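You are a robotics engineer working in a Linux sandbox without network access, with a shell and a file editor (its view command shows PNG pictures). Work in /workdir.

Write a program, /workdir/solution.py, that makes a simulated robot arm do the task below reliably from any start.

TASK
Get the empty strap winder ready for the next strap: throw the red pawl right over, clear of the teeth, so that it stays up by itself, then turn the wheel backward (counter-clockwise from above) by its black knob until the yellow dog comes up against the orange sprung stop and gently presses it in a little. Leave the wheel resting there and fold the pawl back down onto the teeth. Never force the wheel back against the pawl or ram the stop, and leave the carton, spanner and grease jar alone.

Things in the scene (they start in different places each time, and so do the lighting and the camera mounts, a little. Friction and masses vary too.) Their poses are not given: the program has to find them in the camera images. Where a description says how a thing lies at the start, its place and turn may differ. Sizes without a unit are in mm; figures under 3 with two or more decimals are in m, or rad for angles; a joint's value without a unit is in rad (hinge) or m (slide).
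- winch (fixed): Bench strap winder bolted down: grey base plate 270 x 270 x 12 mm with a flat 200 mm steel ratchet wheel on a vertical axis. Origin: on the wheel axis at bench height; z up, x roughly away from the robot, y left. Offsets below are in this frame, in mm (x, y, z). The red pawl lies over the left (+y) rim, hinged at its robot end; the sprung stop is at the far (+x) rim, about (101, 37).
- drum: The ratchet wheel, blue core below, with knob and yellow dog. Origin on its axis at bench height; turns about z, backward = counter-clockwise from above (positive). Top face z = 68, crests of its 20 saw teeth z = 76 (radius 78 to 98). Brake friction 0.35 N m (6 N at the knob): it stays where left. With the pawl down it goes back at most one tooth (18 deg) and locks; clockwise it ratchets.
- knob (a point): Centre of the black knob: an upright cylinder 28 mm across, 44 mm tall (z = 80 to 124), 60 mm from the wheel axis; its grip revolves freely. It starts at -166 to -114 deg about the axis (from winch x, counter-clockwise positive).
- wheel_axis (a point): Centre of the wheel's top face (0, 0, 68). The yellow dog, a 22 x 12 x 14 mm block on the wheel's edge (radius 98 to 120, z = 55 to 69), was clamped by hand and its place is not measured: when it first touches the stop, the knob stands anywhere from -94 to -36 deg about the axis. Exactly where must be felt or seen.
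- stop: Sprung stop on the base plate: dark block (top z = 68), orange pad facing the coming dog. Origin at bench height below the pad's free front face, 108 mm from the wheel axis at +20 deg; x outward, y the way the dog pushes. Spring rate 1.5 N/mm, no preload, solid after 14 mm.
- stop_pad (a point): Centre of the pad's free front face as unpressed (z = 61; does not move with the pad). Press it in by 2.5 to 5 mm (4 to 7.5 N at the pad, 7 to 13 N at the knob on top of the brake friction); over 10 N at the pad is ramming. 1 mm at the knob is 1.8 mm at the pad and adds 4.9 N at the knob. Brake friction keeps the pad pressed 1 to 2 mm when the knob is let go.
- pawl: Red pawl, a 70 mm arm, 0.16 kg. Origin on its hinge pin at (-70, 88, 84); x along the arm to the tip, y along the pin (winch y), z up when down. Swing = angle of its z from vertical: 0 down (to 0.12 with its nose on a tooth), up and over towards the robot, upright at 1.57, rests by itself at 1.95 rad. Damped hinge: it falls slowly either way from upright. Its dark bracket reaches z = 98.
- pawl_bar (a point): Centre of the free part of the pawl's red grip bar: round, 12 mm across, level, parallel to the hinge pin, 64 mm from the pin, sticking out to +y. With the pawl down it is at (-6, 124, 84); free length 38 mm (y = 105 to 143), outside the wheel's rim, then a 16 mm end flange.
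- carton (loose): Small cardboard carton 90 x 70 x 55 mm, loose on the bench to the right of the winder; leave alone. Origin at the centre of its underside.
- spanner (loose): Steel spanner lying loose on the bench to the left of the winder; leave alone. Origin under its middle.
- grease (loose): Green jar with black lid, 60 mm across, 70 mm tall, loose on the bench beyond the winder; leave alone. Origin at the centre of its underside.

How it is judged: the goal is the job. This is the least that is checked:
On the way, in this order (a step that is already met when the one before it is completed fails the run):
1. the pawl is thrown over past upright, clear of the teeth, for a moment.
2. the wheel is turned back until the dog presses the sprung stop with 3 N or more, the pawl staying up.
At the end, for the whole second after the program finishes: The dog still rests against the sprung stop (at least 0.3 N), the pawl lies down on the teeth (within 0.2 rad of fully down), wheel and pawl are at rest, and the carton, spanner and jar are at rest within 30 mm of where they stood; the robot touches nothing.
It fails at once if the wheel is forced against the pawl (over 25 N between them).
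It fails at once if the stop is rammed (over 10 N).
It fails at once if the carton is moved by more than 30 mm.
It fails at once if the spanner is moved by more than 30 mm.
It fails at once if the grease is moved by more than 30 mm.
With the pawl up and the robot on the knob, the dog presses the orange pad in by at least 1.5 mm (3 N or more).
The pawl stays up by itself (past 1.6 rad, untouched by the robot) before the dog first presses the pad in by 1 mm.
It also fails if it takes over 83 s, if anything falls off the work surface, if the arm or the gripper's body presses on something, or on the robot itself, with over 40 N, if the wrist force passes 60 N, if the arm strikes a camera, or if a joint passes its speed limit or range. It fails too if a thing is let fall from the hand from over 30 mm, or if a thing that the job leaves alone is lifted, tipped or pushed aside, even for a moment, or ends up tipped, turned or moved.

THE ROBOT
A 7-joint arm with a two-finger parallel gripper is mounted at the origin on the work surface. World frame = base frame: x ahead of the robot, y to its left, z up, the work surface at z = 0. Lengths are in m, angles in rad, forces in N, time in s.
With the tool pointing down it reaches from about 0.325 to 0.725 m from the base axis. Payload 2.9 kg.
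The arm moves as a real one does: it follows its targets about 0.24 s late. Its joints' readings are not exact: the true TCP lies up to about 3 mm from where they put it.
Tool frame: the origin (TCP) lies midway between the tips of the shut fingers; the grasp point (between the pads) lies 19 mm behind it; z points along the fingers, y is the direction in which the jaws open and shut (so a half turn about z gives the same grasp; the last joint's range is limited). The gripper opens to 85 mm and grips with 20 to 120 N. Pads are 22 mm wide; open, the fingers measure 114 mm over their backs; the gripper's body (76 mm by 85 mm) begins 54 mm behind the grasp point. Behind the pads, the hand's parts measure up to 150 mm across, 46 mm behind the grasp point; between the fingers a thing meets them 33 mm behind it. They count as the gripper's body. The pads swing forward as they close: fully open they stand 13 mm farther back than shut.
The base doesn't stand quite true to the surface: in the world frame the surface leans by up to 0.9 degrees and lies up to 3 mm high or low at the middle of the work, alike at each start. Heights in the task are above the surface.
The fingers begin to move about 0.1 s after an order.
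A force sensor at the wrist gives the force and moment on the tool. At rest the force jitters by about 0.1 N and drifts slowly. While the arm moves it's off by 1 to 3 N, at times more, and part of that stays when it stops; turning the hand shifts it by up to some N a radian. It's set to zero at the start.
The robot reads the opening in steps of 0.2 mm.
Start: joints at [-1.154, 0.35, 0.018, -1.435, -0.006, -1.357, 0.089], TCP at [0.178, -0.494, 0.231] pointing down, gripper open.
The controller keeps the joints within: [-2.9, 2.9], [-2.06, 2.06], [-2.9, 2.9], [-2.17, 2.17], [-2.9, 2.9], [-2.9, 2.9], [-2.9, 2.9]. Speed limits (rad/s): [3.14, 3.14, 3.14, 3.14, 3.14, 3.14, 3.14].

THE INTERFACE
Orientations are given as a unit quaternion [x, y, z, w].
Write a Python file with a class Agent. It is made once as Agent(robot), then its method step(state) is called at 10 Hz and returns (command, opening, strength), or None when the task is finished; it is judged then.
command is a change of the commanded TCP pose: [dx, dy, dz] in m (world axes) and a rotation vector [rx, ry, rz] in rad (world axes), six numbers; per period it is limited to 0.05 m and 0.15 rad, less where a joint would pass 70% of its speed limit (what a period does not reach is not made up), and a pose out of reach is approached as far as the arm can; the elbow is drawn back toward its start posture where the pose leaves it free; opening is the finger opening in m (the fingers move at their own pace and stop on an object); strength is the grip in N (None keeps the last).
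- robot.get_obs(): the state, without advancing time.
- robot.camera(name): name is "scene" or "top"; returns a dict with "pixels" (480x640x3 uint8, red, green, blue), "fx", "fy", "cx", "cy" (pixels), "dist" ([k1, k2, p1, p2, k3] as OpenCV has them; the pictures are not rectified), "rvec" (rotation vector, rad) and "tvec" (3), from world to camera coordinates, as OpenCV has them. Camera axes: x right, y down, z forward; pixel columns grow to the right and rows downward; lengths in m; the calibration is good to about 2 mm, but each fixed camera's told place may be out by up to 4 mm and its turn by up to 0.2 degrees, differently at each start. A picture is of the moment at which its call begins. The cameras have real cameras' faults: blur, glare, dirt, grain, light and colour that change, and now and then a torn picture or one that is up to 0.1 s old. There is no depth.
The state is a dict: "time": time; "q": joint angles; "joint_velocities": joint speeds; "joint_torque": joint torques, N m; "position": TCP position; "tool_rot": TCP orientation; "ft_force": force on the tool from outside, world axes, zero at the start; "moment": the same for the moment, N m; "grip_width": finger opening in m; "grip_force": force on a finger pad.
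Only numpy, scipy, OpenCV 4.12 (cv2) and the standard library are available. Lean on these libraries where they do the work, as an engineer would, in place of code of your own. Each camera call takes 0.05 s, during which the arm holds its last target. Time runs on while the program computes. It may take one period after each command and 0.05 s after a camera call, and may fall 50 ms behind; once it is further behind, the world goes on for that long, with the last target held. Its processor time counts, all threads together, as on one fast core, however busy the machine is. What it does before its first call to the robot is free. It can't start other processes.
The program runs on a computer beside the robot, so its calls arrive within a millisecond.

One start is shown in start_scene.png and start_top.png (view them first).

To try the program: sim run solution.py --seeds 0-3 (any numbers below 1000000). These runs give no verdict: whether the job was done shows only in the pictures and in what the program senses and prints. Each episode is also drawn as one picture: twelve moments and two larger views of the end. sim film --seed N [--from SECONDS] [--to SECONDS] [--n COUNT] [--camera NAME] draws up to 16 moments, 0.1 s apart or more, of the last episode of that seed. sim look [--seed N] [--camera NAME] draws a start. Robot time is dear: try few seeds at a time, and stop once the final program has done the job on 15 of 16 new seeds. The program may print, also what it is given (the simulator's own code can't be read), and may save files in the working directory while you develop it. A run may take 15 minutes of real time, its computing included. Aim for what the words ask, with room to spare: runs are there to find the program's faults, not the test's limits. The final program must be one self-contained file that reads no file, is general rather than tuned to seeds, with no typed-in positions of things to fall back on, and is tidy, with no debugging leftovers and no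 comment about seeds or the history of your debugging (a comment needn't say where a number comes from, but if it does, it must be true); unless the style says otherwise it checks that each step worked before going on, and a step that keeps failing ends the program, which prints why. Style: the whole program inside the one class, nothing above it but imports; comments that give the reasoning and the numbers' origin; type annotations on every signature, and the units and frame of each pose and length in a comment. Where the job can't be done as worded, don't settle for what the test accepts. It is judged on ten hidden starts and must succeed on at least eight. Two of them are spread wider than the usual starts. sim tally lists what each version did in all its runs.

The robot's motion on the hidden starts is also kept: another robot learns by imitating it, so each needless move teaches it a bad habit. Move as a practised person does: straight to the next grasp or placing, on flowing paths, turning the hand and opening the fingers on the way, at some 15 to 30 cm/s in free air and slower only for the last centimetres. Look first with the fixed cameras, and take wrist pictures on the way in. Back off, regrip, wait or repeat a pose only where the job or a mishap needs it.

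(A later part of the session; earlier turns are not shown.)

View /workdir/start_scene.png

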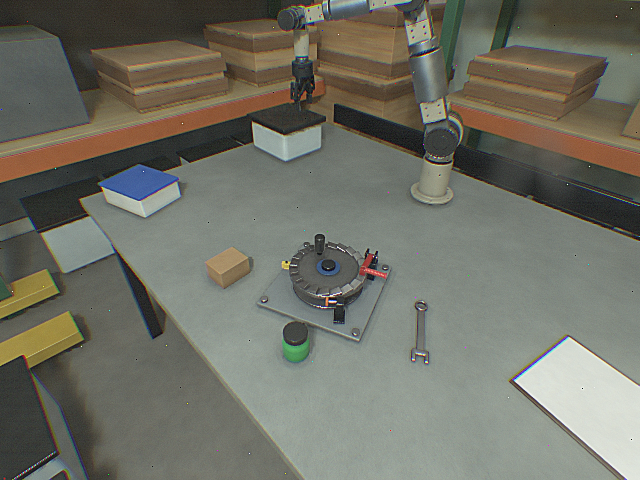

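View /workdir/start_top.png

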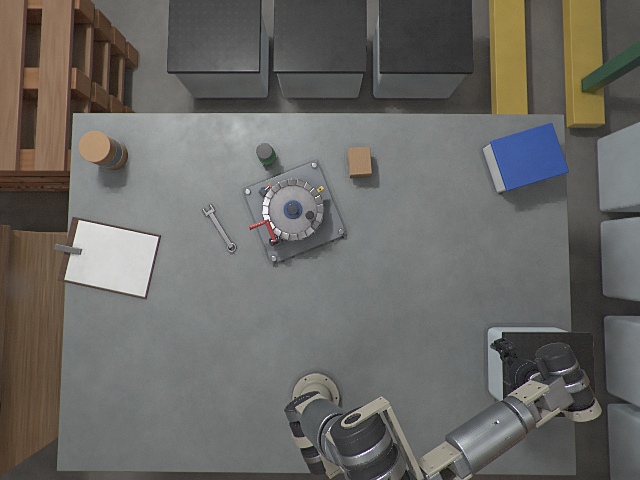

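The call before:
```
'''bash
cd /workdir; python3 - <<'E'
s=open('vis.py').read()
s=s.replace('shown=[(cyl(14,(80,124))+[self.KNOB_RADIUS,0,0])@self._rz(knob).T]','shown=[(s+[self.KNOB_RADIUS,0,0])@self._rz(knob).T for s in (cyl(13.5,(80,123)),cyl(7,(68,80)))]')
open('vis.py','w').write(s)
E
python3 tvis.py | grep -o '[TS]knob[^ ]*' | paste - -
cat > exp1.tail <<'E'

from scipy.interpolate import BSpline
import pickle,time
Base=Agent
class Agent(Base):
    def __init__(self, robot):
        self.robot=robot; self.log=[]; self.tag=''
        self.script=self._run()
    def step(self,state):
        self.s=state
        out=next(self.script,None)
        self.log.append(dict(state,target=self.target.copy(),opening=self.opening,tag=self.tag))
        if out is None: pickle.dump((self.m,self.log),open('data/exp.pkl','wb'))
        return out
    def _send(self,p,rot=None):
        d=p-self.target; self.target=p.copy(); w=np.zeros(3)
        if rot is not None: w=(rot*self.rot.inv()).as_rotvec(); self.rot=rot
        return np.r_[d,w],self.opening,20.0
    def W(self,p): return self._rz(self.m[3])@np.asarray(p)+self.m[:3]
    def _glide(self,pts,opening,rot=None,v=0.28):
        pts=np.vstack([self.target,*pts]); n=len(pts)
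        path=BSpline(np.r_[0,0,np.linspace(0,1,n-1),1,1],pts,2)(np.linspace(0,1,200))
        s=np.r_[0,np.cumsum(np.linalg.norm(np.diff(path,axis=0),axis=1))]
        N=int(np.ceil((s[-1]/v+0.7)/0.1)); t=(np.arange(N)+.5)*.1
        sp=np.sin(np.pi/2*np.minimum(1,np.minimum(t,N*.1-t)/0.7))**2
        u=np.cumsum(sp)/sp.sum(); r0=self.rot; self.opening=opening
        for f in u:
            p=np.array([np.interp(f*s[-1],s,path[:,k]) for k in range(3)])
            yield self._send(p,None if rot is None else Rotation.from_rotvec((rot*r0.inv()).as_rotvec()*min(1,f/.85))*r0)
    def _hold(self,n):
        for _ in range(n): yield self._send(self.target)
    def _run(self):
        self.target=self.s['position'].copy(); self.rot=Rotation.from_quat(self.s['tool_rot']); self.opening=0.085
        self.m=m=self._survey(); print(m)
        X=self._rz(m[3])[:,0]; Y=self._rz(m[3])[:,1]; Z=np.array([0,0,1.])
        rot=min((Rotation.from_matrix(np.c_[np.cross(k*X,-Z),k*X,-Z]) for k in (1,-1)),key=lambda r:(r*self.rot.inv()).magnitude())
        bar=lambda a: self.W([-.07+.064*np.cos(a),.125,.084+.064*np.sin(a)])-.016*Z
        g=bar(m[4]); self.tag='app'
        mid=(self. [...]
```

```bash
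cd /workdir; tail -n +191 o.txt; ls pics
```

```text
Tknob:0.71(-0.7,-0.6)	Sknob:0.77(-0.2,-1.5)
Tknob:0.67(-1.2,-0.3)	Sknob:0.80(-0.1,-1.0)
Tknob:0.73(-0.6,-0.5)	Sknob:0.65(-0.1,-0.2)
Tknob:0.62(-1.1,0.1)	Sknob:0.69(-0.3,-0.6)
Tknob:0.67(-0.3,-0.5)	Sknob:0.70(0.0,-1.0)
Tknob:0.79(-0.1,-0.2)	Sknob:0.77(0.0,-0.9)
Tknob:0.79(-0.4,-0.2)	Sknob:0.76(-0.0,-0.8)
Tknob:0.68(-0.6,-0.7)	Sknob:0.74(-0.0,-1.1)
Tknob:0.75(-0.3,-0.4)	Sknob:0.72(0.0,-0.5)
Tknob:0.78(-0.5,0.1)	Sknob:0.76(-0.4,-0.6)
Tknob:0.66(-0.2,0.1)	Sknob:0.77(-0.1,-1.2)
Tknob:0.83(-0.0,0.0)	Sknob:0.81(0.2,-0.6)
seed 0: ran (38.58 s, 0.48 s of it while the program computed)
  peaks (forces smoothed over 0.04 s; joint_speed as a share of its limit): {'wrist_N': 23.2, 'joint_speed': 0.23}
  printed:
    [ 5.63695823e-01  4.53994977e-02  1.82203383e-03  2.36021010e-01
      5.08421044e-02 -2.12392609e+00 -3.14602641e-01]
seed 0 drawn, picture: /workdir/pics/film_13_0.png
1 run
 0.00 app       [-495.33 -431.17  223.74] [-495.58 -431.40  223.75] [   0.00    0.00    0.00] 40.0 85.4  0.0
 0.88 app       [-493.10 -429.22  223.70] [-495.77 -431.48  223.96] [  -0.62   -0.14    0.76] 40.0 85.4  0.0
 0.98 app       [-487.31 -424.14  223.58] [-495.74 -431.47  223.95] [  -0.49   -0.11    0.67] 40.0 73.3  0.0
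 1.08 app       [-477.10 -415.16  223.38] [-495.71 -431.47  223.97] [  -0.68   -0.24    0.56] 40.0 59.1  0.0
 1.18 app       [-462.51 -402.23  223.08] [-495.31 -430.51  226.01] [  -0.53   -0.56    0.95] 40.0 43.9  0.0
 1.28 app       [-444.43 -386.10  222.69] [-493.45 -426.33  227.31] [  -1.11   -0.21    0.96] 40.0 40.0  0.0
 1.38 app       [-424.50 -368.11  222.24] [-487.86 -418.51  228.25] [  -0.90    0.45    0.85] 40.0 40.0  0.0
 1.48 app       [-404.41 -349.78  221.77] [-472.43 -407.15  228.54] [   0.43   -0.08    1.24] 40.0 40.0  0.0
 1.58 app       [-384.43 -331.34  221.28] [-454.15 -392.65  228.45] [  -0.46    0.53    1.08] 40.0 40.0  0.0
 1.68 app       [-364.58 -312.75  220.77] [-435.50 -376.54  228.28] [  -0.86   -0.22    0.44] 40.0 40.0  0.0
 1.78 app       [-344.86 -294.03  220.23] [-416.02 -359.26  227.97] [  -1.82    0.78    0.25] 40.0 40.0  0.0
 1.88 app       [-325.28 -275.16  219.67] [-395.77 -341.16  227.58] [  -0.14   -0.43    0.33] 40.0 40.0  0.0
 1.98 app       [-305.86 -256.13  219.09] [-374.81 -322.31  227.12] [  -0.67   -0.47    0.82] 40.0 40.0  0.0
 2.08 app       [-286.61 -236.93  218.47] [-354.79 -303.48  226.60] [  -0.98   -0.18    0.60] 40.0 40.0  0.0
 2.18 app       [-267.55 -217.54  217.82] [-335.37 -284.70  226.07] [  -1.29    0.35    0.17] 40.0 40.0  0.0
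 2.28 app       [-248.71 -197.95  217.14] [-316.06 -265.72  225.49] [   0.58    0.72    1.15] 40.0 40.0  0.0
 2.38 app       [-230.09 -178.13  216.42] [-296.91 -246.57  224.87] [  -1.14   -0.57    0.05] 40.0 40.0  0.0
 2.48 app       [-211.75 -158.07  215.65] [-277.95 -227.24  224.24] [  -0.92   -0.18    0.39] 40.0 40.0  0.0
 2.58 app       [-193.71 -137.73  214.84] [-259.20 -207.71  223.56] [  -0.81   -0.08    0.93] 40.0 40.0  0.0
 2.68 app       [-176.01 -117.10  213.98] [-240.68 -187.97  222.84] [  -0.49    0.10   -0.08] 40.0 40.0  0.0
 2.78 app       [-158.72  -96.13  213.05] [-222.48 -167.97  222.66] [   1.07   -0.41   -0.54] 40.0 40.0  0.0
 2.88 app       [-141.90  -74.78  212.05] [-205.60 -147.15  222.51] [  -0.31   -1.19    1.50] 40.0 40.0  0.0
 2.98 app       [-125.66  -52.99  210.97] [-189.83 -125.84  220.40] [  -0.70   -1.03    0.89] 40.0 40.0  0.0
 3.08 app       [-110.11  -30.71  209.80] [-172.75 -105.14  219.54] [   0.66    1.01    1.46] 40.0 40.0  0.0
 3.18 app       [ -95.02   -8.14  208.28] [-155.80  -84.13  218.64] [  -0.59   -0.59    0.20] 40.0 40.0  0.0
 3.28 app       [ -79.97   14.40  206.03] [-139.19  -62.70  217.64] [   0.18   -0.69    0.47] 40.0 40.0  0.0
 3.38 app       [ -64.97   36.85  202.81] [-122.94  -40.84  216.50] [  -0.64   -0.31    0.08] 40.0 40.0  0.0
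 3.48 app       [ -50.08   59.15  198.26] [-107.23  -18.65  215.00] [  -0.06    0.85    0.27] 40.0 40.0  0.0
 3.58 app       [ -35.42   81.08  191.69] [ -92.13    3.62  212.90] [  -0.40   -0.16    0.66] 40.0 40.0  0.0
 3.68 app       [ -21.39  102.09  181.73] [ -77.26   25.42  209.91] [  -0.36   -0.32    1.10] 40.0 40.0  0.0
 3.78 app       [  -9.62  119.70  165.03] [ -62.87   46.15  205.59] [  -0.19   -0.37    1.79] 40.0 40.0  0.0
 3.88 app       [  -6.08  125.00  139.58] [ -49.60   65.63  199.15] [   0.21   -0.40    0.89] 40.0 40.0  0.0
 3.98 app       [  -6.08  125.00  115.35] [ -35.94   85.11  188.89] [  -0.68    0.54    2.05] 40.0 40.0  0.0
 4.08 app       [  -6.08  125.00   95.86] [ -25.55  103.39  172.89] [   0.28   -1.06    1.15] 40.0 40.0  0.0
 4.18 app       [  -6.08  125.00   82.26] [ -16.25  118.44  155.14] [   0.87   -0.29    1.59] 40.0 40.0  0.0
 4.28 app       [  -6.08  125.00   74.56] [ -13.09  122.07  134.46] [  -0.11    0.16    0.61] 40.0 40.0  0.0
 4.38 app       [  -6.08  125.00   71.59] [ -11.96  121.72  115.86] [  -1.15    1.18    0.15] 40.0 40.0  0.0
 4.48 app       [  -6.08  125.00   71.25] [ -11.48  120.37  101.45] [  -0.30    0.35   -0.07] 40.0 40.0  0.0
 4.58 hold      [  -6.08  125.00   71.25] [ -11.17  118.96   90.90] [  -0.09   -0.15    0.09] 40.0 40.0  0.0
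 4.68 hold      [  -6.08  125.00   71.25] [ -11.02  118.03   84.35] [  -0.75   -0.98    0.67] 40.0 40.0  0.0
 4.78 hold      [  -6.08  125.00   71.25] [ -10.84  119.18   80.91] [  -0.35   -0.20    0.48] 40.0 40.0  0.0
 4.88 hold      [  -6.08  125.00   71.25] [ -11.50  120.35   78.73] [  -0.18   -0.32    0.80] 40.0 40.0  0.0
 4.98 hold      [  -6.08  125.00   71.25] [ -12.42  121.12   77.28] [  -0.02   -0.11    0.73] 40.0 40.0  0.0
 5.08 hold      [  -6.08  125.00   71.25] [ -13.41  121.51   76.22] [  -0.24   -0.14    0.45] 40.0 40.0  0.0
 5.18 hold      [  -6.08  125.00   71.25] [ -14.14  121.71   75.54] [  -0.55   -0.29    0.45] 40.0 40.0  0.0
 5.28 hold      [  -6.08  125.00   71.25] [ -13.35  121.91   76.02] [  -0.18   -0.32    0.68] 40.0 40.0  0.0
 5.38 close     [  -6.08  125.00   71.25] [ -12.57  122.27   76.38] [  -0.14    0.03    0.74] 30.0 40.0  0.0
 5.48 close     [  -6.09  125.00   71.25] [ -12.14  123.13   76.59] [  -0.40   -0.34    0.76] 29.0 40.0  0.0
 5.58 close     [  -6.10  125.00   71.25] [ -11.86  124.87   76.65] [  -0.43   -0.17    0.89] 28.0 30.1  0.0
 5.68 close     [  -6.10  125.00   71.25] [ -11.83  125.83   76.74] [  -0.15    0.07    0.84] 27.0 29.0  0.0
 5.78 close     [  -6.10  125.00   71.25] [ -11.82  125.16   76.82] [  -0.27   -0.26    0.87] 26.0 28.1  0.0
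 5.88 close     [  -6.11  125.00   71.25] [ -11.76  123.70   76.87] [  -0.22   -0.26    1.00] 25.0 27.0  0.0
 5.98 close     [  -6.10  125.00   71.25] [ -11.62  122.32   76.94] [   0.05    0.09    0.96] 24.0 26.0  0.1
 6.08 close     [  -6.07  125.00   71.25] [ -11.16  122.02   77.08] [   0.92    0.74    0.43] 23.0 24.9  0.6
 6.18 close     [  -5.99  125.00   71.25] [ -10.74  122.06   77.21] [   2.48    0.49   -0.03] 22.0 24.0  1.4
 6.28 close     [  -5.87  125.00   71.25] [ -10.29  122.10   77.40] [   3.75    0.28   -0.13] 21.0 23.1  2.1
 6.38 close     [  -5.70  125.00   71.25] [  -9.86  122.13   77.58] [   5.53    0.43    0.06] 20.0 22.1  2.9
 6.48 close     [  -5.51  125.00   71.25] [  -9.40  122.13   77.79] [   6.20    0.27    0.19] 19.0 21.0  3.3
 6.58 close     [  -5.30  125.00   71.25] [  -8.92  122.14   77.95] [   6.78    0.16    0.25] 18.0 20.1  3.6
 6.68 close     [  -5.08  125.00   71.25] [  -8.44  122.14   78.09] [   7.45    0.08    0.33] 17.0 19.2  3.8
 6.78 close     [  -4.84  125.00   71.25] [  -7.96  122.14   78.21] [   7.67    0.20    0.30] 16.0 18.0  4.0
 6.88 close     [  -4.59  125.00   71.25] [  -7.47  122.14   78.32] [   8.11    0.25    0.42] 15.0 17.1  4.2
 6.98 close     [  -4.34  125.00   71.25] [  -6.99  122.14   78.43] [   8.40    0.30    0.53] 14.0 16.2  4.4
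 7.08 close     [  -4.07  125.00   71.25] [  -6.51  122.14   78.53] [   8.79    0.24    0.39] 13.0 15.1  4.6
 7.18 close     [  -3.80  125.00   71.25] [  -6.01  122.14   78.62] [   8.91    0.51    0.60] 12.0 14.1  4.7
 7.28 close     [  -3.51  125.00   71.25] [  -5.53  122.13   78.69] [   9.38    0.45    0.43] 11.0 13.0  4.8
 7.38 close     [  -3.22  125.00   71.25] [  -5.04  122.13   78.77] [   9.47    0.31    0.51] 10.0 12.1  4.9
 7.48 close     [  -2.95  125.00   71.25] [  -4.82  122.13   78.66] [   8.99    0.36    0.60]  9.0 11.3 14.6
 7.58 close     [  -2.70  125.00   71.25] [  -4.78  122.12   78.46] [   8.05    0.12    0.87]  0.0 11.0 21.6
 7.68 close     [  -2.49  125.00   71.25] [  -4.75  122.13   78.25] [   6.88   -0.06    1.13]  0.0 11.0 21.6
 7.78 close     [  -2.30  125.00   71.25] [  -4.73  122.13   78.04] [   6.28   -0.20    1.12]  0.0 11.0 21.6
 7.88 close     [  -2.12  125.00   71.25] [  -4.72  122.13   77.96] [   5.97   -0.21    1.42]  0.0 11.0 21.6
 7.98 close     [  -1.95  125.00   71.25] [  -4.71  122.12   77.89] [   5.58   -0.20    1.29]  0.0 11.0 21.6
 8.08 close     [  -1.78  125.00   71.25] [  -4.70  122.12   77.82] [   5.42   -0.12    1.38]  0.0 11.0 21.6
 8.18 close     [  -1.61  125.00   71.25] [  -4.70  122.12   77.76] [   5.41   -0.15    1.35]  0.0 11.0 21.6
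 8.28 close     [  -1.45  125.00   71.25] [  -4.70  122.12   77.72] [   5.39   -0.19    1.31]  0.0 11.0 21.6
 8.38 close     [  -1.28  125.00   71.25] [  -4.70  122.11   77.67] [   5.27   -0.14    1.49]  0.0 11.0 21.6
 8.48 close     [  -1.12  125.00   71.25] [  -4.70  122.11   77.63] [   5.29   -0.21    1.57]  0.0 11.0 21.7
 8.58 probex    [  -0.12  125.00   71.25] [  -4.70  122.11   77.61] [   5.41   -0.12    1.50]  0.0 11.0 21.7
 8.68 probex    [  -0.12  125.00   71.25] [  -4.70  122.11   77.58] [   5.07   -0.27    1.69]  0.0 11.0 21.7
 8.78 probex    [  -0.12  125.00   71.25] [  -4.70  122.11   77.55] [   5.35   -0.21    2.19]  0.0 11.0 21.7
 8.88 probex    [  -0.12  125.00   71.25] [  -4.70  122.11   77.52] [   5.15   -0.23    2.69]  0.0 11.0 21.8
 8.98 probex    [  -0.12  125.00   71.25] [  -4.71  122.11   77.50] [   5.15   -0.34    3.23]  0.0 11.0 21.8
 9.08 probex    [  -0.12  125.00   71.25] [  -4.71  122.11   77.49] [   5.08   -0.34    3.39]  0.0 11.0 21.9
 9.18 probex    [  -0.12  125.00   71.25] [  -4.71  122.11   77.49] [   5.12   -0.37    3.50]  0.0 11.0 21.9
 9.28 probex    [  -0.12  125.00   71.25] [  -4.70  122.11   77.48] [   5.14   -0.36    3.55]  0.0 11.0 21.9
 9.38 probex    [  -1.12  125.00   71.25] [  -4.71  122.11   77.48] [   5.23   -0.32    3.52]  0.0 11.0 21.9
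 9.48 probex    [  -1.12  125.00   71.25] [  -4.71  122.11   77.48] [   5.42   -0.37    3.48]  0.0 11.0 21.9
 9.58 probex    [  -1.12  125.00   71.25] [  -4.73  122.11   77.53] [   6.73   -0.44    2.42]  0.0 11.0 21.8
 9.68 probex    [  -1.12  125.00   71.25] [  -4.76  122.12   77.57] [   7.96   -0.47    1.67]  0.0 11.0 21.7
 9.78 probex    [  -1.12  125.00   71.25] [  -4.78  122.12   77.62] [   8.80   -0.33    1.09]  0.0 11.0 21.7
 9.88 probex    [  -1.12  125.00   71.25] [  -4.80  122.12   77.68] [   9.49   -0.23    0.93]  0.0 11.0 21.7
 9.98 probex    [  -1.12  125.00   71.25] [  -4.82  122.11   77.75] [  10.06    0.04    0.93]  0.0 11.0 21.6
10.08 probex    [  -1.12  125.00   71.25] [  -4.82  122.11   77.84] [  10.33    0.08    0.78]  0.0 11.0 21.6
10.18 probex    [  -2.12  125.00   71.25] [  -4.81  122.11   77.95] [   9.77    0.03    0.72]  0.0 11.0 21.6
10.28 probex    [  -2.12  125.00   71.25] [  -4.82  122.11   78.03] [   9.93   -0.01    0.69]  0.0 11.0 21.6
10.38 probex    [  -2.12  125.00   71.25] [  -4.83  122.12   78.10] [  10.56    0.04    0.67]  0.0 11.0 21.6
10.48 probex    [  -2.12  125.00   71.25] [  -4.85  122.11   78.17] [  11.27    0.17    0.66]  0.0 11.0 21.6
10.58 probex    [  -2.12  125.00   71.25] [  -4.86  122.11   78.23] [  11.67    0.30    0.62]  0.0 11.0 21.6
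10.68 probex    [  -2.12  125.00   71.25] [  -4.85  122.10   78.24] [  11.48    0.27    0.70]  0.0 11.0 21.6
10.78 probex    [  -2.12  125.00   71.25] [  -4.86  122.11   78.28] [  11.51    0.21    0.63]  0.0 11.0 21.6
10.88 probex    [  -2.12  125.00   71.25] [  -4.86  122.10   78.31] [  11.80    0.37    0.71]  0.0 11.0 21.6
10.98 probex    [  -1.12  125.00   71.25] [  -4.87  122.11   78.34] [  12.10    0.39    0.57]  0.0 11.0 21.6
11.08 probex    [  -1.12  125.00   71.25] [  -4.87  122.11   78.38] [  12.27    0.38    0.44]  0.0 11.0 21.6
11.18 probex    [  -1.12  125.00   71.25] [  -4.83  122.09   78.30] [  10.50    0.49    0.68]  0.0 11.0 21.6
11.28 probex    [  -1.12  125.00   71.25] [  -4.80  122.09   78.02] [   9.38    0.30    1.00]  0.0 11.0 21.6
11.38 probex    [  -1.12  125.00   71.25] [  -4.78  122.10   77.86] [   8.79    0.17    1.13]  0.0 11.0 21.6
11.48 probex    [  -1.12  125.00   71.25] [  -4.78  122.10   77.78] [   8.61    0.20    1.10]  0.0 11.0 21.7
11.58 probex    [  -1.12  125.00   71.25] [  -4.77  122.10   77.75] [   8.48    0.13    1.21]  0.0 11.0 21.7
11.68 probex    [  -1.12  125.00   71.25] [  -4.77  122.10   77.73] [   8.44    0.15    1.35]  0.0 11.0 21.7
11.78 probey    [  -1.12  126.00   71.25] [  -4.77  122.09   77.71] [   8.48    0.08    1.27]  0.0 11.0 21.7
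11.88 probey    [  -1.12  126.00   71.25] [  -4.76  122.09   77.71] [   8.30    0.06    1.22]  0.0 11.0 21.7
11.98 probey    [  -1.12  126.00   71.25] [  -4.77  122.11   77.71] [   8.38   -0.39    1.27]  0.0 11.0 21.7
12.08 probey    [  -1.12  126.00   71.25] [  -4.76  122.11   77.71] [   8.20   -0.56    1.23]  0.0 11.0 21.6
12.18 probey    [  -1.12  126.00   71.25] [  -4.76  122.11   77.71] [   8.11   -0.55    1.25]  0.0 11.0 21.6
12.28 probey    [  -1.12  126.00   71.25] [  -4.76  122.10   77.70] [   8.04   -0.60    1.20]  0.0 11.0 21.6
12.38 probey    [  -1.12  126.00   71.25] [  -4.76  122.10   77.70] [   8.00   -0.47    1.26]  0.0 11.0 21.6
12.48 probey    [  -1.12  126.00   71.25] [  -4.76  122.11   77.70] [   7.99   -0.55    1.30]  0.0 11.0 21.7
12.58 probey    [  -1.12  125.00   71.25] [  -4.76  122.11   77.70] [   8.00   -0.57    1.23]  0.0 11.0 21.7
12.68 probey    [  -1.12  125.00   71.25] [  -4.76  122.10   77.69] [   7.99   -0.54    1.21]  0.0 11.0 21.7
12.78 probey    [  -1.12  125.00   71.25] [  -4.76  122.09   77.68] [   8.01   -0.13    1.31]  0.0 11.0 21.7
12.88 probey    [  -1.12  125.00   71.25] [  -4.76  122.09   77.68] [   8.15    0.04    1.33]  0.0 11.0 21.6
12.98 probey    [  -1.12  125.00   71.25] [  -4.76  122.10   77.68] [   8.24    0.01    1.36]  0.0 11.0 21.7
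13.08 probey    [  -1.12  125.00   71.25] [  -4.76  122.09   77.67] [   8.43    0.05    1.37]  0.0 11.0 21.7
13.18 probey    [  -1.12  125.00   71.25] [  -4.76  122.09   77.66] [   8.44    0.15    1.30]  0.0 11.0 21.7
13.28 probey    [  -1.12  125.00   71.25] [  -4.76  122.10   77.67] [   8.39   -0.10    1.25]  0.0 11.0 21.7
13.38 probey    [  -1.12  124.00   71.25] [  -4.76  122.10   77.66] [   8.45   -0.05    1.20]  0.0 11.0 21.7
13.48 probey    [  -1.12  124.00   71.25] [  -4.76  122.10   77.66] [   8.36    0.07    1.26]  0.0 11.0 21.7
13.58 probey    [  -1.12  124.00   71.25] [  -4.76  122.10   77.66] [   8.54    0.15    1.30]  0.0 11.0 21.7
13.68 probey    [  -1.12  124.00   71.25] [  -4.76  122.09   77.67] [   8.76    0.18    1.24]  0.0 11.0 21.7
13.78 probey    [  -1.12  124.00   71.25] [  -4.76  122.10   77.66] [   8.78    0.23    1.28]  0.0 11.0 21.7
13.88 probey    [  -1.12  124.00   71.25] [  -4.76  122.10   77.67] [   8.78    0.27    1.19]  0.0 11.0 21.7
13.98 probey    [  -1.12  124.00   71.25] [  -4.76  122.09   77.66] [   8.71    0.48    1.40]  0.0 11.0 21.7
14.08 probey    [  -1.12  124.00   71.25] [  -4.76  122.08   77.65] [   8.68    0.66    1.38]  0.0 11.0 21.7
14.18 probey    [  -1.12  125.00   71.25] [  -4.76  122.08   77.64] [   8.70    0.81    1.37]  0.0 11.0 21.7
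14.28 probey    [  -1.12  125.00   71.25] [  -4.76  122.08   77.64] [   8.67    0.64    1.27]  0.0 11.0 21.7
14.38 probey    [  -1.12  125.00   71.25] [  -4.76  122.10   77.64] [   8.68   -0.03    1.19]  0.0 11.0 21.7
14.48 probey    [  -1.12  125.00   71.25] [  -4.76  122.11   77.64] [   8.67   -0.28    1.22]  0.0 11.0 21.7
14.58 probey    [  -1.12  125.00   71.25] [  -4.77  122.11   77.64] [   8.69   -0.36    1.13]  0.0 11.0 21.7
14.68 probey    [  -1.12  125.00   71.25] [  -4.77  122.11   77.64] [   8.56   -0.40    1.20]  0.0 11.0 21.7
14.78 probey    [  -1.12  125.00   71.25] [  -4.76  122.12   77.64] [   8.52   -0.40    1.27]  0.0 11.0 21.7
14.88 probey    [  -1.12  125.00   71.25] [  -4.76  122.11   77.64] [   8.44   -0.42    1.21]  0.0 11.0 21.7
14.98 arc       [  -0.86  124.99   71.27] [  -4.76  122.11   77.64] [   8.42   -0.34    1.24]  0.0 11.0 21.7
15.08 arc       [  -0.62  124.98   71.51] [  -4.76  122.11   77.64] [   8.31   -0.23    1.30]  0.0 11.0 21.7
15.18 arc       [  -0.43  124.97   72.22] [  -4.75  122.11   77.60] [   7.78   -0.24    1.54]  0.0 11.0 21.7
15.28 arc       [  -0.30  124.96   73.38] [  -4.72  122.10   77.57] [   6.78   -0.29    1.83]  0.0 11.0 21.7
15.38 arc       [  -0.25  124.94   74.99] [  -4.73  122.12   77.66] [   6.79   -0.91    0.85]  0.0 11.0 21.6
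15.48 arc       [  -0.30  124.92   77.04] [  -4.74  122.10   77.98] [   6.58   -0.54    0.52]  0.0 11.0 21.6
15.58 arc       [  -0.49  124.89   79.49] [  -4.76  122.11   78.40] [   6.82   -0.90   -0.23]  0.0 11.0 21.5
15.68 arc       [  -0.85  124.87   82.32] [  -4.79  122.11   78.94] [   7.59   -0.64   -1.06]  0.0 11.0 21.4
15.78 arc       [  -1.43  124.86   85.51] [  -4.85  122.11   79.55] [   8.27   -0.28   -1.79]  0.0 11.0 21.4
15.88 arc       [  -2.26  124.86   88.99] [  -4.93  122.11   80.24] [   9.19   -0.19   -2.57]  0.0 11.0 21.3
15.98 arc       [  -3.41  124.85   92.72] [  -5.16  122.13   82.27] [   9.43   -0.20   -1.97]  0.0 11.0 21.3
16.08 arc       [  -4.92  124.84   96.64] [  -5.57  122.14   85.28] [   9.66   -0.40   -1.86]  0.0 11.0 21.2
16.18 arc       [  -6.81  124.83  100.66] [  -6.22  122.15   88.73] [   9.20   -0.19   -0.72]  0.0 11.0 21.1
16.28 arc       [  -9.11  124.82  104.72] [  -7.11  122.16   92.49] [   9.46   -0.46   -0.63]  0.0 11.0 21.0
16.38 arc       [ -11.84  124.79  108.72] [  -8.29  122.17   96.52] [   8.60   -0.70   -0.84]  0.0 11.0 20.8
16.48 arc       [ -14.96  124.78  112.62] [  -9.82  122.17  100.87] [   8.55   -0.29    0.04]  0.0 11.0 20.7
16.58 arc       [ -18.52  124.76  116.24] [ -11.75  122.17  105.45] [   5.53   -0.64   -1.37]  0.0 11.0 20.3
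16.68 arc       [ -22.43  124.74  119.59] [ -13.98  122.17  109.82] [   4.45   -0.64   -1.31]  0.0 11.0 20.0
16.78 arc       [ -26.59  124.73  122.66] [ -16.63  122.17  114.16] [   5.50   -0.52    0.25]  0.0 11.0 19.8
16.88 arc       [ -30.95  124.70  125.40] [ -19.53  122.17  118.27] [   7.05   -0.97    0.83]  0.0 11.0 19.5
16.98 arc       [ -35.46  124.67  127.76] [ -22.72  122.17  122.16] [   6.76   -0.83    1.83]  0.0 11.0 19.5
17.08 arc       [ -40.02  124.65  129.77] [ -26.18  122.16  125.81] [   7.46   -0.70    4.17]  0.0 11.0 19.5
17.18 arc       [ -44.59  124.66  131.39] [ -29.86  122.13  129.17] [   7.67    0.32    4.59]  0.0 11.0 19.6
17.28 arc       [ -49.08  124.67  132.66] [ -33.71  122.10  132.24] [   7.64    0.28    6.35]  0.0 11.0 19.5
17.38 arc       [ -53.43  124.67  133.59] [ -37.67  122.08  134.96] [   7.82    0.25    7.56]  0.0 10.8 19.5
17.48 arc       [ -57.57  124.70  134.24] [ -41.79  122.04  137.37] [   8.50    0.98    8.88]  0.0 10.8 19.8
17.58 arc       [ -61.46  124.75  134.67] [ -46.04  122.01  139.52] [   8.05    1.49   11.47]  0.0 10.6 20.3
17.68 arc       [ -65.05  124.78  134.97] [ -50.47  122.01  141.33] [   6.89    1.18   14.67]  0.0 10.4 20.3
17.78 arc       [ -68.31  124.81  135.16] [ -54.87  121.99  142.77] [   6.53    0.99   16.71]  0.0 10.0 20.9
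17.88 arc       [ -71.21  124.85  135.31] [ -59.28  121.97  143.87] [   6.16    1.27   19.47]  0.0  9.9 21.5
17.98 arc       [ -73.73  124.88  135.46] [ -63.52  121.96  144.62] [   4.00    1.14   21.03]  0.0  9.7 22.1
18.08 arc       [ -75.86  124.91  135.65] [ -67.18  121.93  145.03] [   3.48    1.12   22.80]  0.0  9.3 22.5
18.18 arc       [ -77.56  124.92  135.89] [ -70.71  121.92  145.23] [   1.35    0.29   22.62]  0.0  8.9 22.9
18.28 arc       [ -78.84  124.93  136.23] [ -73.99  121.90  145.24] [   0.82    0.40   23.46]  0.0  8.7 23.0
18.38 arc       [ -79.69  124.94  136.66] [ -76.96  121.88  145.12] [  -0.46    0.40   22.82]  0.0  8.4 22.9
18.48 arc       [ -80.09  124.95  137.20] [ -80.84  121.86  144.70] [  -2.55    0.26   22.07]  0.0  8.0 23.6
18.58 arc       [ -80.09  124.95  137.20] [ -82.78  121.82  144.52] [  -2.16    0.34   19.16]  0.0  7.8 21.8
18.68 arc       [ -80.09  124.95  137.20] [ -84.28  121.82  144.29] [  -2.99    0.14   17.05]  0.0  7.6 21.2
18.78 arc       [ -80.09  124.95  137.20] [ -85.13  121.82  144.17] [  -3.18   -0.14   15.83]  0.0  7.4 20.4
18.88 arc       [ -80.09  124.95  137.20] [ -85.59  121.81  144.07] [  -3.05   -0.21   15.65]  0.0  7.4 20.4
18.98 arc       [ -80.09  124.95  137.20] [ -85.85  121.81  143.99] [  -3.12   -0.42   15.85]  0.0  7.4 20.5
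19.08 open      [ -80.09  124.95  137.20] [ -86.04  121.78  143.95] [  -3.74    0.30   16.40] 45.0  7.4 20.5
19.18 open      [ -80.09  124.95  137.20] [ -86.06  121.80  143.95] [  -3.35   -0.26   16.05] 45.0  7.4 20.3
19.28 open      [ -80.09  124.95  137.20] [ -86.75  122.35  142.36] [  -1.04    0.21    0.43] 45.0 20.6  0.0
19.38 open      [ -80.09  124.95  137.20] [ -86.27  122.51  141.87] [  -0.43   -0.18    0.84] 45.0 35.5  0.0
19.48 open      [ -80.09  124.95  137.20] [ -86.27  122.65  141.49] [  -0.46    0.07    0.75] 45.0 45.0  0.0
19.58 open      [ -80.09  124.95  137.20] [ -86.23  122.40  141.52] [  -0.05   -0.06    0.67] 45.0 45.0  0.0
19.68 open      [ -80.09  124.95  137.20] [ -86.01  122.38  142.11] [  -0.25    0.19    0.75] 45.0 45.0  0.0
```

```text
19.78 open      [ -80.09  124.95  137.20] [ -85.90  122.35  142.49] [  -0.11    0.03    0.90] 45.0 45.0  0.0
19.88 open      [ -80.09  124.95  137.20] [ -85.83  122.33  142.70] [  -0.35    0.00    0.82] 45.0 45.0  0.0
19.98 open      [ -80.09  124.95  137.20] [ -85.78  122.31  142.81] [  -0.29   -0.07    0.87] 45.0 45.0  0.0
20.08 toknob    [ -80.08  124.95  137.55] [ -85.76  122.28  142.86] [  -0.26    0.05    0.82] 52.0 45.0  0.0
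20.18 toknob    [ -80.07  124.88  140.52] [ -85.76  122.24  142.88] [  -0.18    0.03    0.87] 52.0 45.0  0.0
20.28 toknob    [ -79.86  124.13  148.18] [ -85.78  122.20  142.89] [  -0.29   -0.03    0.93] 52.0 51.9  0.0
20.38 toknob    [ -78.85  120.47  161.22] [ -85.71  122.18  143.46] [   0.05   -0.03    0.66] 52.0 52.1  0.0
20.48 toknob    [ -75.83  109.52  176.93] [ -87.98  121.68  145.55] [  -1.00   -0.15    0.13] 52.0 52.1  0.0
20.58 toknob    [ -70.30   89.50  189.20] [ -87.04  121.49  153.24] [   0.09   -0.12    0.48] 52.0 52.1  0.0
20.68 toknob    [ -63.36   64.34  195.47] [ -84.78  119.76  164.81] [   0.13   -0.21   -0.20] 52.0 52.1  0.0
20.78 toknob    [ -56.13   38.15  197.20] [ -80.76  110.11  177.34] [  -1.79   -0.28    1.31] 52.0 52.1  0.0
20.88 toknob    [ -48.90   11.92  196.17] [ -75.59   92.81  188.87] [   0.03   -0.49    0.44] 52.0 52.1  0.0
20.98 toknob    [ -41.75  -13.97  191.83] [ -68.90   71.65  198.53] [  -0.54   -0.92    0.94] 52.0 52.1  0.0
21.08 toknob    [ -35.17  -37.82  180.86] [ -62.10   47.96  202.63] [   0.15   -0.81    1.21] 52.0 52.1  0.0
21.18 toknob    [ -31.60  -50.77  158.43] [ -54.92   23.05  203.06] [  -0.02   -0.46    1.50] 52.0 52.1  0.0
21.28 toknob    [ -31.52  -51.05  134.17] [ -48.52   -1.75  199.06] [   0.60    1.03    1.79] 52.0 52.1  0.0
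21.38 toknob    [ -31.52  -51.05  114.64] [ -43.91  -25.59  188.15] [  -0.34    0.58    1.20] 52.0 52.1  0.0
21.48 toknob    [ -31.52  -51.05  101.02] [ -40.34  -44.59  173.43] [  -0.89   -1.73    1.74] 52.0 52.1  0.0
21.58 toknob    [ -31.52  -51.05   93.31] [ -35.63  -48.85  154.60] [  -0.10    0.74    0.27] 52.0 52.1  0.0
21.68 toknob    [ -31.52  -51.05   90.34] [ -34.50  -50.74  136.97] [   0.17    0.94    0.50] 52.0 52.1  0.0
21.78 toknob    [ -31.52  -51.05   90.00] [ -34.42  -53.17  122.88] [   0.40    0.82    0.76] 52.0 52.1  0.0
21.88 hold      [ -31.52  -51.05   90.00] [ -35.37  -54.84  111.48] [  -0.11   -0.13    0.59] 52.0 52.1  0.0
21.98 hold      [ -31.52  -51.05   90.00] [ -36.41  -55.71  104.09] [  -0.79   -0.37    0.61] 52.0 52.1  0.0
22.08 hold      [ -31.52  -51.05   90.00] [ -36.53  -54.54  100.00] [  -0.03   -0.25    0.96] 52.0 52.1  0.0
22.18 hold      [ -31.52  -51.05   90.00] [ -36.72  -53.97   97.86] [  -0.14    0.00    0.46] 52.0 52.1  0.0
22.28 hold      [ -31.52  -51.05   90.00] [ -36.80  -53.39   96.73] [  -0.24    0.08    0.76] 52.0 52.1  0.0
22.38 hold      [ -31.52  -51.05   90.00] [ -36.87  -53.01   96.13] [  -0.19    0.30    0.75] 52.0 52.1  0.0
22.48 close     [ -31.52  -51.05   90.00] [ -36.98  -53.36   95.87] [  -0.29   -0.02    0.93] 44.0 52.1  0.0
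22.58 close     [ -31.52  -51.05   90.00] [ -37.07  -53.50   95.61] [  -0.20    0.08    0.88] 43.0 52.1  0.0
22.68 close     [ -31.52  -51.05   90.00] [ -37.16  -53.59   95.37] [  -0.21   -0.05    0.83] 42.0 44.1  0.0
22.78 close     [ -31.51  -51.05   90.00] [ -37.21  -53.65   95.17] [  -0.16   -0.03    0.69] 41.0 43.0  0.0
22.88 close     [ -31.51  -51.05   90.00] [ -37.27  -53.69   94.97] [  -0.06    0.16    0.83] 40.0 42.0  0.0
22.98 close     [ -31.50  -51.05   90.00] [ -37.11  -53.72   94.87] [  -0.08    0.09    0.86] 39.0 40.9  0.0
23.08 close     [ -31.47  -51.05   90.00] [ -36.73  -53.62   94.83] [   0.65   -0.02    1.84] 38.0 40.0  0.5
23.18 close     [ -31.42  -51.05   90.00] [ -36.30  -53.46   94.86] [   1.39   -0.17    2.16] 37.0 39.1  0.9
23.28 close     [ -31.33  -51.05   90.00] [ -35.84  -53.23   94.94] [   2.65   -0.41    3.33] 36.0 37.9  1.4
23.38 close     [ -31.20  -51.05   90.00] [ -35.39  -52.51   94.95] [   4.01   -0.58    4.93] 35.0 37.0  2.1
23.48 close     [ -31.07  -51.05   90.00] [ -34.90  -50.65   95.04] [   4.34   -0.27    4.88] 34.0 36.1  2.3
23.58 close     [ -30.87  -51.05   90.00] [ -34.46  -50.01   95.20] [   6.09    0.13    3.61] 33.0 35.2  2.9
23.68 close     [ -30.70  -51.05   90.00] [ -34.23  -49.95   95.26] [   5.54    0.40    4.32] 32.0 34.0  3.0
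23.78 close     [ -30.52  -51.05   90.00] [ -34.06  -49.95   95.33] [   5.83    0.40    4.93] 31.0 33.1  2.8
23.88 close     [ -30.33  -51.05   90.00] [ -33.89  -49.95   95.39] [   5.79    0.42    5.33] 30.0 32.0  2.9
23.98 close     [ -30.16  -51.05   90.00] [ -33.78  -50.01   95.44] [   5.67    0.38    6.01] 29.0 31.1  2.8
24.08 close     [ -29.97  -51.05   90.00] [ -33.61  -50.05   95.49] [   5.81    0.47    6.81] 28.0 30.1  2.9
24.18 close     [ -29.78  -51.05   90.00] [ -33.50  -50.06   95.43] [   6.18    0.44    6.84] 27.0 29.0  3.1
24.28 close     [ -29.59  -51.05   90.00] [ -33.45  -49.91   95.32] [   5.99    0.65    6.86] 26.0 28.1  3.2
24.38 close     [ -29.45  -51.05   90.00] [ -33.40  -49.89   95.42] [   4.51    1.07    8.48] 25.0 27.3 19.3
24.48 close     [ -29.33  -51.05   90.00] [ -33.39  -49.89   95.41] [   3.53    1.39    9.20]  0.0 27.3 19.4
24.58 close     [ -29.24  -51.05   90.00] [ -33.37  -49.89   95.40] [   2.61    1.70   10.60]  0.0 27.3 19.5
24.68 close     [ -29.19  -51.05   90.00] [ -33.36  -49.90   95.38] [   1.66    2.07   11.67]  0.0 27.3 19.6
24.78 close     [ -29.14  -51.05   90.00] [ -33.36  -49.90   95.37] [   1.43    2.10   12.16]  0.0 27.3 19.7
24.88 close     [ -29.08  -51.05   90.00] [ -33.35  -49.90   95.37] [   1.41    2.16   12.64]  0.0 27.3 19.7
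24.98 close     [ -29.04  -51.05   90.00] [ -33.35  -49.91   95.36] [   1.15    2.18   13.01]  0.0 27.3 19.8
25.08 close     [ -29.00  -51.05   90.00] [ -33.35  -49.90   95.38] [   0.98    2.13   11.40]  0.0 27.3 19.7
25.18 close     [ -28.97  -51.05   90.00] [ -33.35  -49.91   95.39] [   0.88    2.03   11.24]  0.0 27.3 19.6
25.28 turn-36.5 [ -28.93  -50.99   90.32] [ -33.35  -49.91   95.38] [   0.77    2.02   11.48]  0.0 27.3 19.7
25.38 turn-36.3 [ -28.79  -51.00   90.63] [ -33.35  -49.90   95.39] [   0.67    2.13   11.25]  0.0 27.3 19.7
25.48 turn-36.0 [ -28.45  -51.12   90.92] [ -33.35  -49.90   95.40] [   0.77    2.05   10.79]  0.0 27.3 19.6
25.58 turn-35.4 [ -27.91  -51.37   91.20] [ -33.35  -49.89   95.41] [   1.16    1.84   10.08]  0.0 27.3 19.6
25.68 turn-34.6 [ -27.17  -51.71   91.47] [ -33.36  -49.89   95.40] [   1.45    1.84   10.05]  0.0 27.3 19.6
25.78 turn-33.6 [ -26.24  -52.14   91.75] [ -33.38  -49.89   95.40] [   2.18    1.82   10.20]  0.0 27.3 19.6
25.88 turn-32.4 [ -25.14  -52.64   91.98] [ -33.38  -49.88   95.43] [   2.43    1.66    8.71]  0.0 27.3 19.5
25.98 turn-31.0 [ -23.88  -53.20   92.08] [ -33.38  -49.87   95.51] [   2.35    1.50    4.09]  0.0 27.3 19.5
26.08 turn-29.5 [ -22.46  -53.78   91.89] [ -33.37  -49.87   95.68] [   2.54    2.12   -5.13]  0.0 27.3 20.1
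26.18 turn-27.8 [ -20.90  -54.32   91.59] [ -33.35  -49.91   95.74] [   0.41    4.96   -9.07]  0.0 27.3 20.6
26.28 turn-26.1 [ -19.23  -54.81   91.32] [ -33.35  -49.94   95.73] [  -1.30    7.29   -8.23]  0.0 27.3 21.2
26.38 turn-24.3 [ -17.49  -55.30   91.13] [ -32.96  -50.19   95.68] [  -4.21    7.05   -5.33]  0.0 27.3 21.8
26.48 turn-22.4 [ -15.71  -55.75   90.95] [ -31.35  -51.29   95.71] [  -3.21    6.59   -5.10]  0.0 27.3 21.8
26.58 turn-20.6 [ -13.92  -56.16   90.78] [ -29.59  -52.43   95.74] [  -3.27    5.94   -4.68]  0.0 27.3 21.8
26.68 turn-18.8 [ -12.15  -56.50   90.65] [ -28.13  -53.31   95.73] [  -4.29    6.25   -3.41]  0.0 27.3 21.9
26.78 turn-17.1 [ -10.43  -56.80   90.54] [ -26.50  -54.23   95.74] [  -4.68    5.24   -2.76]  0.0 27.3 22.0
26.88 turn-15.4 [  -8.80  -57.03   90.45] [ -24.75  -55.14   95.76] [  -4.80    5.15   -2.23]  0.0 27.3 22.0
26.98 turn-13.9 [  -7.28  -57.21   90.37] [ -23.09  -55.94   95.78] [  -5.32    4.48   -1.54]  0.0 27.3 22.1
27.08 turn-12.5 [  -5.90  -57.34   90.31] [ -21.48  -56.67   95.80] [  -4.83    4.07   -1.05]  0.0 27.3 22.1
27.18 turn-11.3 [  -4.69  -57.42   90.27] [ -19.90  -57.32   95.81] [  -5.34    3.86   -0.45]  0.0 27.3 22.2
27.28 turn-10.3 [  -3.67  -57.46   90.22] [ -18.42  -57.88   95.83] [  -5.09    3.53   -0.65]  0.0 27.3 22.2
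27.38 turn-9.5  [  -2.86  -57.47   90.18] [ -17.07  -58.35   95.85] [  -5.48    3.24   -0.39]  0.0 27.3 22.2
27.48 turn-8.9  [  -2.26  -57.45   90.17] [ -15.87  -58.75   95.86] [  -5.58    3.15    0.33]  0.0 27.3 22.2
27.58 turn-8.5  [  -1.90  -57.40   90.15] [ -14.83  -59.06   95.87] [  -5.56    2.94    0.33]  0.0 27.3 22.3
27.68 turn-8.4  [  -1.77  -57.35   90.12] [ -13.99  -59.31   95.88] [  -5.80    2.55    0.01]  0.0 27.3 22.3
27.78 turn-8.1  [  -1.47  -57.31   90.11] [ -13.34  -59.49   95.89] [  -5.75    2.58    0.43]  0.0 27.3 22.3
27.88 turn-7.8  [  -1.17  -57.28   90.09] [ -12.91  -59.60   95.90] [  -5.84    2.26    0.34]  0.0 27.3 22.3
27.98 turn-7.5  [  -0.86  -57.25   90.08] [ -12.64  -59.67   95.90] [  -6.11    2.17    0.57]  0.0 27.3 22.3
28.08 turn-7.2  [  -0.56  -57.22   90.07] [ -12.35  -59.74   95.90] [  -5.89    2.06    0.68]  0.0 27.3 22.3
28.18 turn-6.9  [  -0.26  -57.18   90.06] [ -12.05  -59.82   95.91] [  -6.08    2.02    0.57]  0.0 27.3 22.3
28.28 turn-6.6  [   0.05  -57.15   90.05] [ -11.77  -59.88   95.91] [  -6.23    1.97    0.72]  0.0 27.3 22.3
28.38 turn-6.3  [   0.35  -57.12   90.05] [ -11.49  -59.94   95.92] [  -6.00    1.78    0.79]  0.0 27.3 22.3
28.48 turn-6.0  [   0.65  -57.09   90.04] [ -11.21  -60.02   95.92] [  -6.14    1.67    0.71]  0.0 27.3 22.3
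28.58 turn-5.7  [   0.95  -57.07   90.03] [ -10.93  -60.08   95.92] [  -5.92    1.50    0.60]  0.0 27.3 22.3
28.68 turn-5.4  [   1.25  -57.04   90.03] [ -10.65  -60.14   95.93] [  -5.96    1.50    0.76]  0.0 27.3 22.3
28.78 turn-5.1  [   1.55  -57.01   90.03] [ -10.37  -60.20   95.93] [  -6.11    1.54    0.92]  0.0 27.3 22.3
28.88 turn-4.8  [   1.85  -56.98   90.02] [ -10.07  -60.26   95.94] [  -6.22    1.48    0.86]  0.0 27.3 22.3
28.98 turn-4.5  [   2.15  -56.94   90.02] [  -9.80  -60.32   95.94] [  -5.94    1.55    0.88]  0.0 27.3 22.3
29.08 turn-4.2  [   2.45  -56.90   90.02] [  -9.51  -60.38   95.94] [  -6.07    1.55    0.97]  0.0 27.3 22.3
29.18 turn-3.9  [   2.76  -56.86   90.02] [  -9.23  -60.43   95.95] [  -6.17    1.41    0.89]  0.0 27.3 22.3
29.28 turn-3.6  [   3.06  -56.82   90.02] [  -8.94  -60.49   95.95] [  -6.23    1.38    0.83]  0.0 27.3 22.3
29.38 turn-3.3  [   3.36  -56.78   90.02] [  -8.66  -60.54   95.96] [  -6.11    1.37    0.95]  0.0 27.3 22.3
29.48 turn-3.0  [   3.66  -56.74   90.02] [  -8.38  -60.59   95.96] [  -5.99    1.51    0.93]  0.0 27.3 22.3
29.58 turn-2.7  [   3.95  -56.68   90.02] [  -8.11  -60.65   95.96] [  -6.21    1.63    0.93]  0.0 27.3 22.3
29.68 turn-2.4  [   4.25  -56.63   90.01] [  -7.83  -60.69   95.97] [  -6.14    1.52    0.77]  0.0 27.3 22.3
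29.78 turn-2.1  [   4.55  -56.57   90.02] [  -7.54  -60.74   95.97] [  -6.09    1.70    1.01]  0.0 27.3 22.3
29.88 turn-1.8  [   4.85  -56.51   90.02] [  -7.27  -60.79   95.97] [  -6.04    1.52    0.93]  0.0 27.3 22.3
29.98 turn-1.5  [   5.15  -56.45   90.02] [  -6.99  -60.83   95.98] [  -5.90    1.63    1.00]  0.0 27.3 22.3
30.08 turn-1.2  [   5.45  -56.39   90.02] [  -6.71  -60.87   95.98] [  -6.04    1.45    1.03]  0.0 27.3 22.4
30.18 turn-0.9  [   5.75  -56.33   90.03] [  -6.44  -60.92   95.98] [  -6.03    1.40    1.26]  0.0 27.3 22.4
30.28 turn-0.6  [   6.04  -56.26   90.04] [  -6.17  -60.95   95.99] [  -5.96    1.55    1.13]  0.0 27.3 22.4
30.38 turn-0.3  [   6.34  -56.19   90.04] [  -5.90  -60.99   95.99] [  -5.93    1.53    0.91]  0.0 27.3 22.4
30.48 turn0.0   [   6.64  -56.12   90.04] [  -5.62  -61.03   96.00] [  -6.00    1.48    1.10]  0.0 27.3 22.4
30.58 turn0.3   [   6.93  -56.06   90.04] [  -5.35  -61.07   96.00] [  -6.02    1.30    1.01]  0.0 27.3 22.4
30.68 turn0.6   [   7.23  -55.98   90.05] [  -5.08  -61.10   96.01] [  -6.13    1.44    1.24]  0.0 27.3 22.4
30.78 turn0.9   [   7.52  -55.90   90.06] [  -4.81  -61.13   96.00] [  -6.02    1.69    1.19]  0.0 27.3 22.4
30.88 turn1.2   [   7.82  -55.82   90.07] [  -4.54  -61.16   96.01] [  -6.08    1.48    1.27]  0.0 27.3 22.4
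30.98 turn1.5   [   8.11  -55.74   90.08] [  -4.27  -61.19   96.02] [  -6.09    1.43    1.28]  0.0 27.3 22.4
31.08 turn1.8   [   8.41  -55.66   90.09] [  -4.01  -61.22   96.02] [  -6.07    1.38    1.18]  0.0 27.3 22.4
31.18 turn2.1   [   8.70  -55.57   90.10] [  -3.75  -61.25   96.02] [  -6.08    1.45    1.19]  0.0 27.3 22.4
31.28 turn2.4   [   8.99  -55.48   90.10] [  -3.49  -61.28   96.03] [  -5.98    1.62    1.01]  0.0 27.3 22.4
31.38 turn2.7   [   9.29  -55.39   90.10] [  -3.22  -61.30   96.03] [  -6.02    1.48    1.04]  0.0 27.3 22.4
31.48 turn3.0   [   9.58  -55.30   90.11] [  -2.96  -61.33   96.03] [  -6.13    1.48    1.22]  0.0 27.3 22.4
31.58 turn3.3   [   9.87  -55.20   90.11] [  -2.70  -61.34   96.04] [  -6.16    1.49    1.02]  0.0 27.3 22.4
31.68 turn3.6   [  10.16  -55.10   90.12] [  -2.44  -61.37   96.04] [  -6.06    1.54    1.11]  0.0 27.3 22.4
31.78 turn3.9   [  10.45  -55.00   90.12] [  -2.17  -61.39   96.05] [  -5.98    1.55    1.06]  0.0 27.3 22.4
31.88 turn4.2   [  10.74  -54.89   90.13] [  -1.92  -61.41   96.05] [  -6.09    1.53    1.05]  0.0 27.3 22.4
31.98 turn4.5   [  11.03  -54.79   90.13] [  -1.65  -61.42   96.05] [  -6.03    1.49    1.09]  0.0 27.3 22.4
32.08 turn4.8   [  11.32  -54.68   90.14] [  -1.39  -61.44   96.06] [  -6.02    1.52    1.09]  0.0 27.3 22.4
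32.18 turn5.1   [  11.60  -54.57   90.15] [  -1.14  -61.46   96.06] [  -6.02    1.42    1.20]  0.0 27.3 22.4
32.28 turn5.4   [  11.89  -54.46   90.15] [  -0.87  -61.47   96.06] [  -5.99    1.45    1.03]  0.0 27.3 22.4
32.38 turn5.7   [  12.18  -54.35   90.15] [  -0.62  -61.49   96.07] [  -6.10    1.47    1.07]  0.0 27.3 22.4
32.48 turn6.0   [  12.46  -54.23   90.16] [  -0.37  -61.50   96.07] [  -6.09    1.64    1.20]  0.0 27.3 22.4
32.58 turn6.3   [  12.75  -54.11   90.16] [  -0.11  -61.51   96.07] [  -6.09    1.54    1.07]  0.0 27.3 22.4
32.68 turn6.6   [  13.03  -53.99   90.17] [   0.14  -61.52   96.08] [  -6.19    1.41    1.17]  0.0 27.3 22.4
32.78 turn6.9   [  13.31  -53.87   90.18] [   0.39  -61.52   96.08] [  -6.21    1.39    1.31]  0.0 27.3 22.4
32.88 turn7.2   [  13.60  -53.75   90.19] [   0.64  -61.53   96.09] [  -6.20    1.33    1.11]  0.0 27.3 22.4
32.98 turn7.5   [  13.88  -53.62   90.20] [   0.90  -61.54   96.09] [  -6.32    1.49    1.17]  0.0 27.3 22.4
33.08 turn7.8   [  14.16  -53.49   90.20] [   1.14  -61.55   96.09] [  -6.24    1.53    1.21]  0.0 27.3 22.4
33.18 turn8.1   [  14.44  -53.35   90.21] [   1.39  -61.55   96.10] [  -6.07    1.58    1.28]  0.0 27.3 22.4
33.28 turn8.4   [  14.72  -53.22   90.22] [   1.64  -61.55   96.10] [  -6.10    1.63    1.08]  0.0 27.3 22.4
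33.38 turn8.7   [  15.00  -53.08   90.22] [   1.88  -61.56   96.10] [  -6.21    1.55    1.05]  0.0 27.3 22.4
33.48 turn9.0   [  15.27  -52.93   90.23] [   2.12  -61.56   96.11] [  -6.09    1.68    1.06]  0.0 27.3 22.4
33.58 turn9.3   [  15.55  -52.79   90.23] [   2.36  -61.56   96.11] [  -6.23    1.52    1.03]  0.0 27.3 22.4
33.68 hold      [  15.55  -52.79   90.23] [   2.61  -61.55   96.11] [  -6.12    1.49    1.00]  0.0 27.3 22.4
33.78 hold      [  15.55  -52.79   90.23] [   2.84  -61.55   96.12] [  -6.13    1.43    0.92]  0.0 27.3 22.4
33.88 hold      [  15.55  -52.79   90.23] [   3.04  -61.55   96.12] [  -6.11    1.35    0.96]  0.0 27.3 22.4
33.98 hold      [  15.55  -52.79   90.23] [   3.13  -61.55   96.12] [  -6.13    1.46    1.00]  0.0 27.3 22.4
34.08 hold      [  15.55  -52.79   90.23] [   3.15  -61.55   96.12] [  -6.12    1.44    1.03]  0.0 27.3 22.4
34.18 hold      [  15.55  -52.79   90.23] [   3.17  -61.55   96.12] [  -6.22    1.51    0.96]  0.0 27.3 22.4
34.28 hold      [  15.55  -52.79   90.23] [   3.18  -61.55   96.12] [  -6.22    1.50    1.06]  0.0 27.3 22.4
34.38 hold      [  15.55  -52.79   90.23] [   3.19  -61.55   96.12] [  -6.21    1.43    1.05]  0.0 27.3 22.4
34.48 hold      [  15.55  -52.79   90.23] [   3.19  -61.55   96.12] [  -6.18    1.47    1.02]  0.0 27.3 22.4
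34.58 hold      [  15.55  -52.79   90.23] [   3.20  -61.55   96.12] [  -6.21    1.39    0.97]  0.0 27.3 22.4
34.68 back      [  15.26  -52.85   90.23] [   3.20  -61.55   96.12] [  -6.20    1.36    1.06]  0.0 27.3 22.4
34.78 back      [  14.96  -52.92   90.23] [   3.20  -61.55   96.12] [  -6.14    1.43    1.05]  0.0 27.3 22.4
34.88 back      [  14.67  -52.98   90.23] [   3.21  -61.55   96.12] [  -6.21    1.50    1.06]  0.0 27.3 22.4
34.98 back      [  14.37  -53.04   90.23] [   3.20  -61.55   96.12] [  -6.17    1.46    1.07]  0.0 27.3 22.4
35.08 back      [  14.08  -53.10   90.23] [   3.21  -61.55   96.12] [  -6.21    1.39    1.10]  0.0 27.3 22.4
35.18 back      [  13.79  -53.17   90.23] [   3.21  -61.54   96.12] [  -6.21    1.51    1.08]  0.0 27.3 22.4
35.28 back      [  13.49  -53.23   90.23] [   3.21  -61.55   96.12] [  -6.21    1.55    1.05]  0.0 27.3 22.4
35.38 back      [  13.20  -53.29   90.23] [   3.21  -61.55   96.12] [  -6.18    1.43    1.14]  0.0 27.3 22.4
35.48 back      [  12.91  -53.35   90.23] [   3.21  -61.55   96.12] [  -6.20    1.47    1.05]  0.0 27.3 22.4
35.58 back      [  12.61  -53.41   90.23] [   3.21  -61.55   96.12] [  -6.12    1.36    1.11]  0.0 27.3 22.4
35.68 back      [  12.32  -53.48   90.23] [   3.22  -61.55   96.13] [  -6.13    1.36    0.94]  0.0 27.3 22.4
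35.78 back      [  12.03  -53.54   90.23] [   3.22  -61.55   96.12] [  -6.04    1.34    0.98]  0.0 27.3 22.4
35.88 back      [  12.03  -53.54   90.23] [   3.22  -61.55   96.11] [  -5.88    1.35    1.56]  0.0 27.3 22.4
35.98 back      [  12.03  -53.54   90.23] [   3.19  -61.54   96.09] [  -4.36    1.12    2.84]  0.0 27.3 22.5
36.08 back      [  12.03  -53.54   90.23] [   3.20  -61.56   96.05] [  -5.31    1.55    5.54]  0.0 27.3 22.7
36.18 back      [  12.03  -53.54   90.23] [   3.20  -61.56   96.03] [  -5.31    1.53    6.18]  0.0 27.3 22.8
36.28 back      [  12.03  -53.54   90.23] [   3.20  -61.56   96.03] [  -5.34    1.57    6.50]  0.0 27.3 22.8
36.38 back      [  12.03  -53.54   90.23] [   3.20  -61.56   96.02] [  -5.29    1.62    6.56]  0.0 27.3 22.8
36.48 open      [  12.03  -53.54   90.23] [   3.20  -61.56   96.02] [  -5.28    1.56    6.67] 50.0 27.3 22.8
36.58 open      [  12.03  -53.54   90.23] [   3.20  -61.56   96.02] [  -5.28    1.60    6.78] 50.0 27.3 22.8
36.68 open      [  12.03  -53.54   90.23] [   5.69  -62.16   95.78] [   0.64   -0.30    1.61] 50.0 40.5  0.0
36.78 open      [  12.03  -53.54   90.23] [   5.45  -61.24   95.20] [  -0.45    0.11    1.13] 50.0 49.8  0.0
36.88 open      [  12.03  -53.54   90.23] [   5.63  -59.65   94.82] [  -0.25    0.05    0.92] 50.0 50.0  0.0
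36.98 open      [  12.03  -53.54   90.23] [   5.96  -58.36   95.18] [   0.12    0.05    1.03] 50.0 50.0  0.0
37.08 open      [  12.03  -53.54   90.23] [   6.22  -57.51   95.57] [  -0.28   -0.23    0.89] 50.0 50.0  0.0
37.18 open      [  12.03  -53.54   90.23] [   6.36  -57.02   95.82] [  -0.21   -0.13    0.92] 50.0 50.0  0.0
37.28 open      [  12.03  -53.54   90.23] [   6.42  -56.81   95.95] [  -0.17   -0.19    0.81] 50.0 50.0  0.0
film_13_0.png
look_1.png
look_2.png
```

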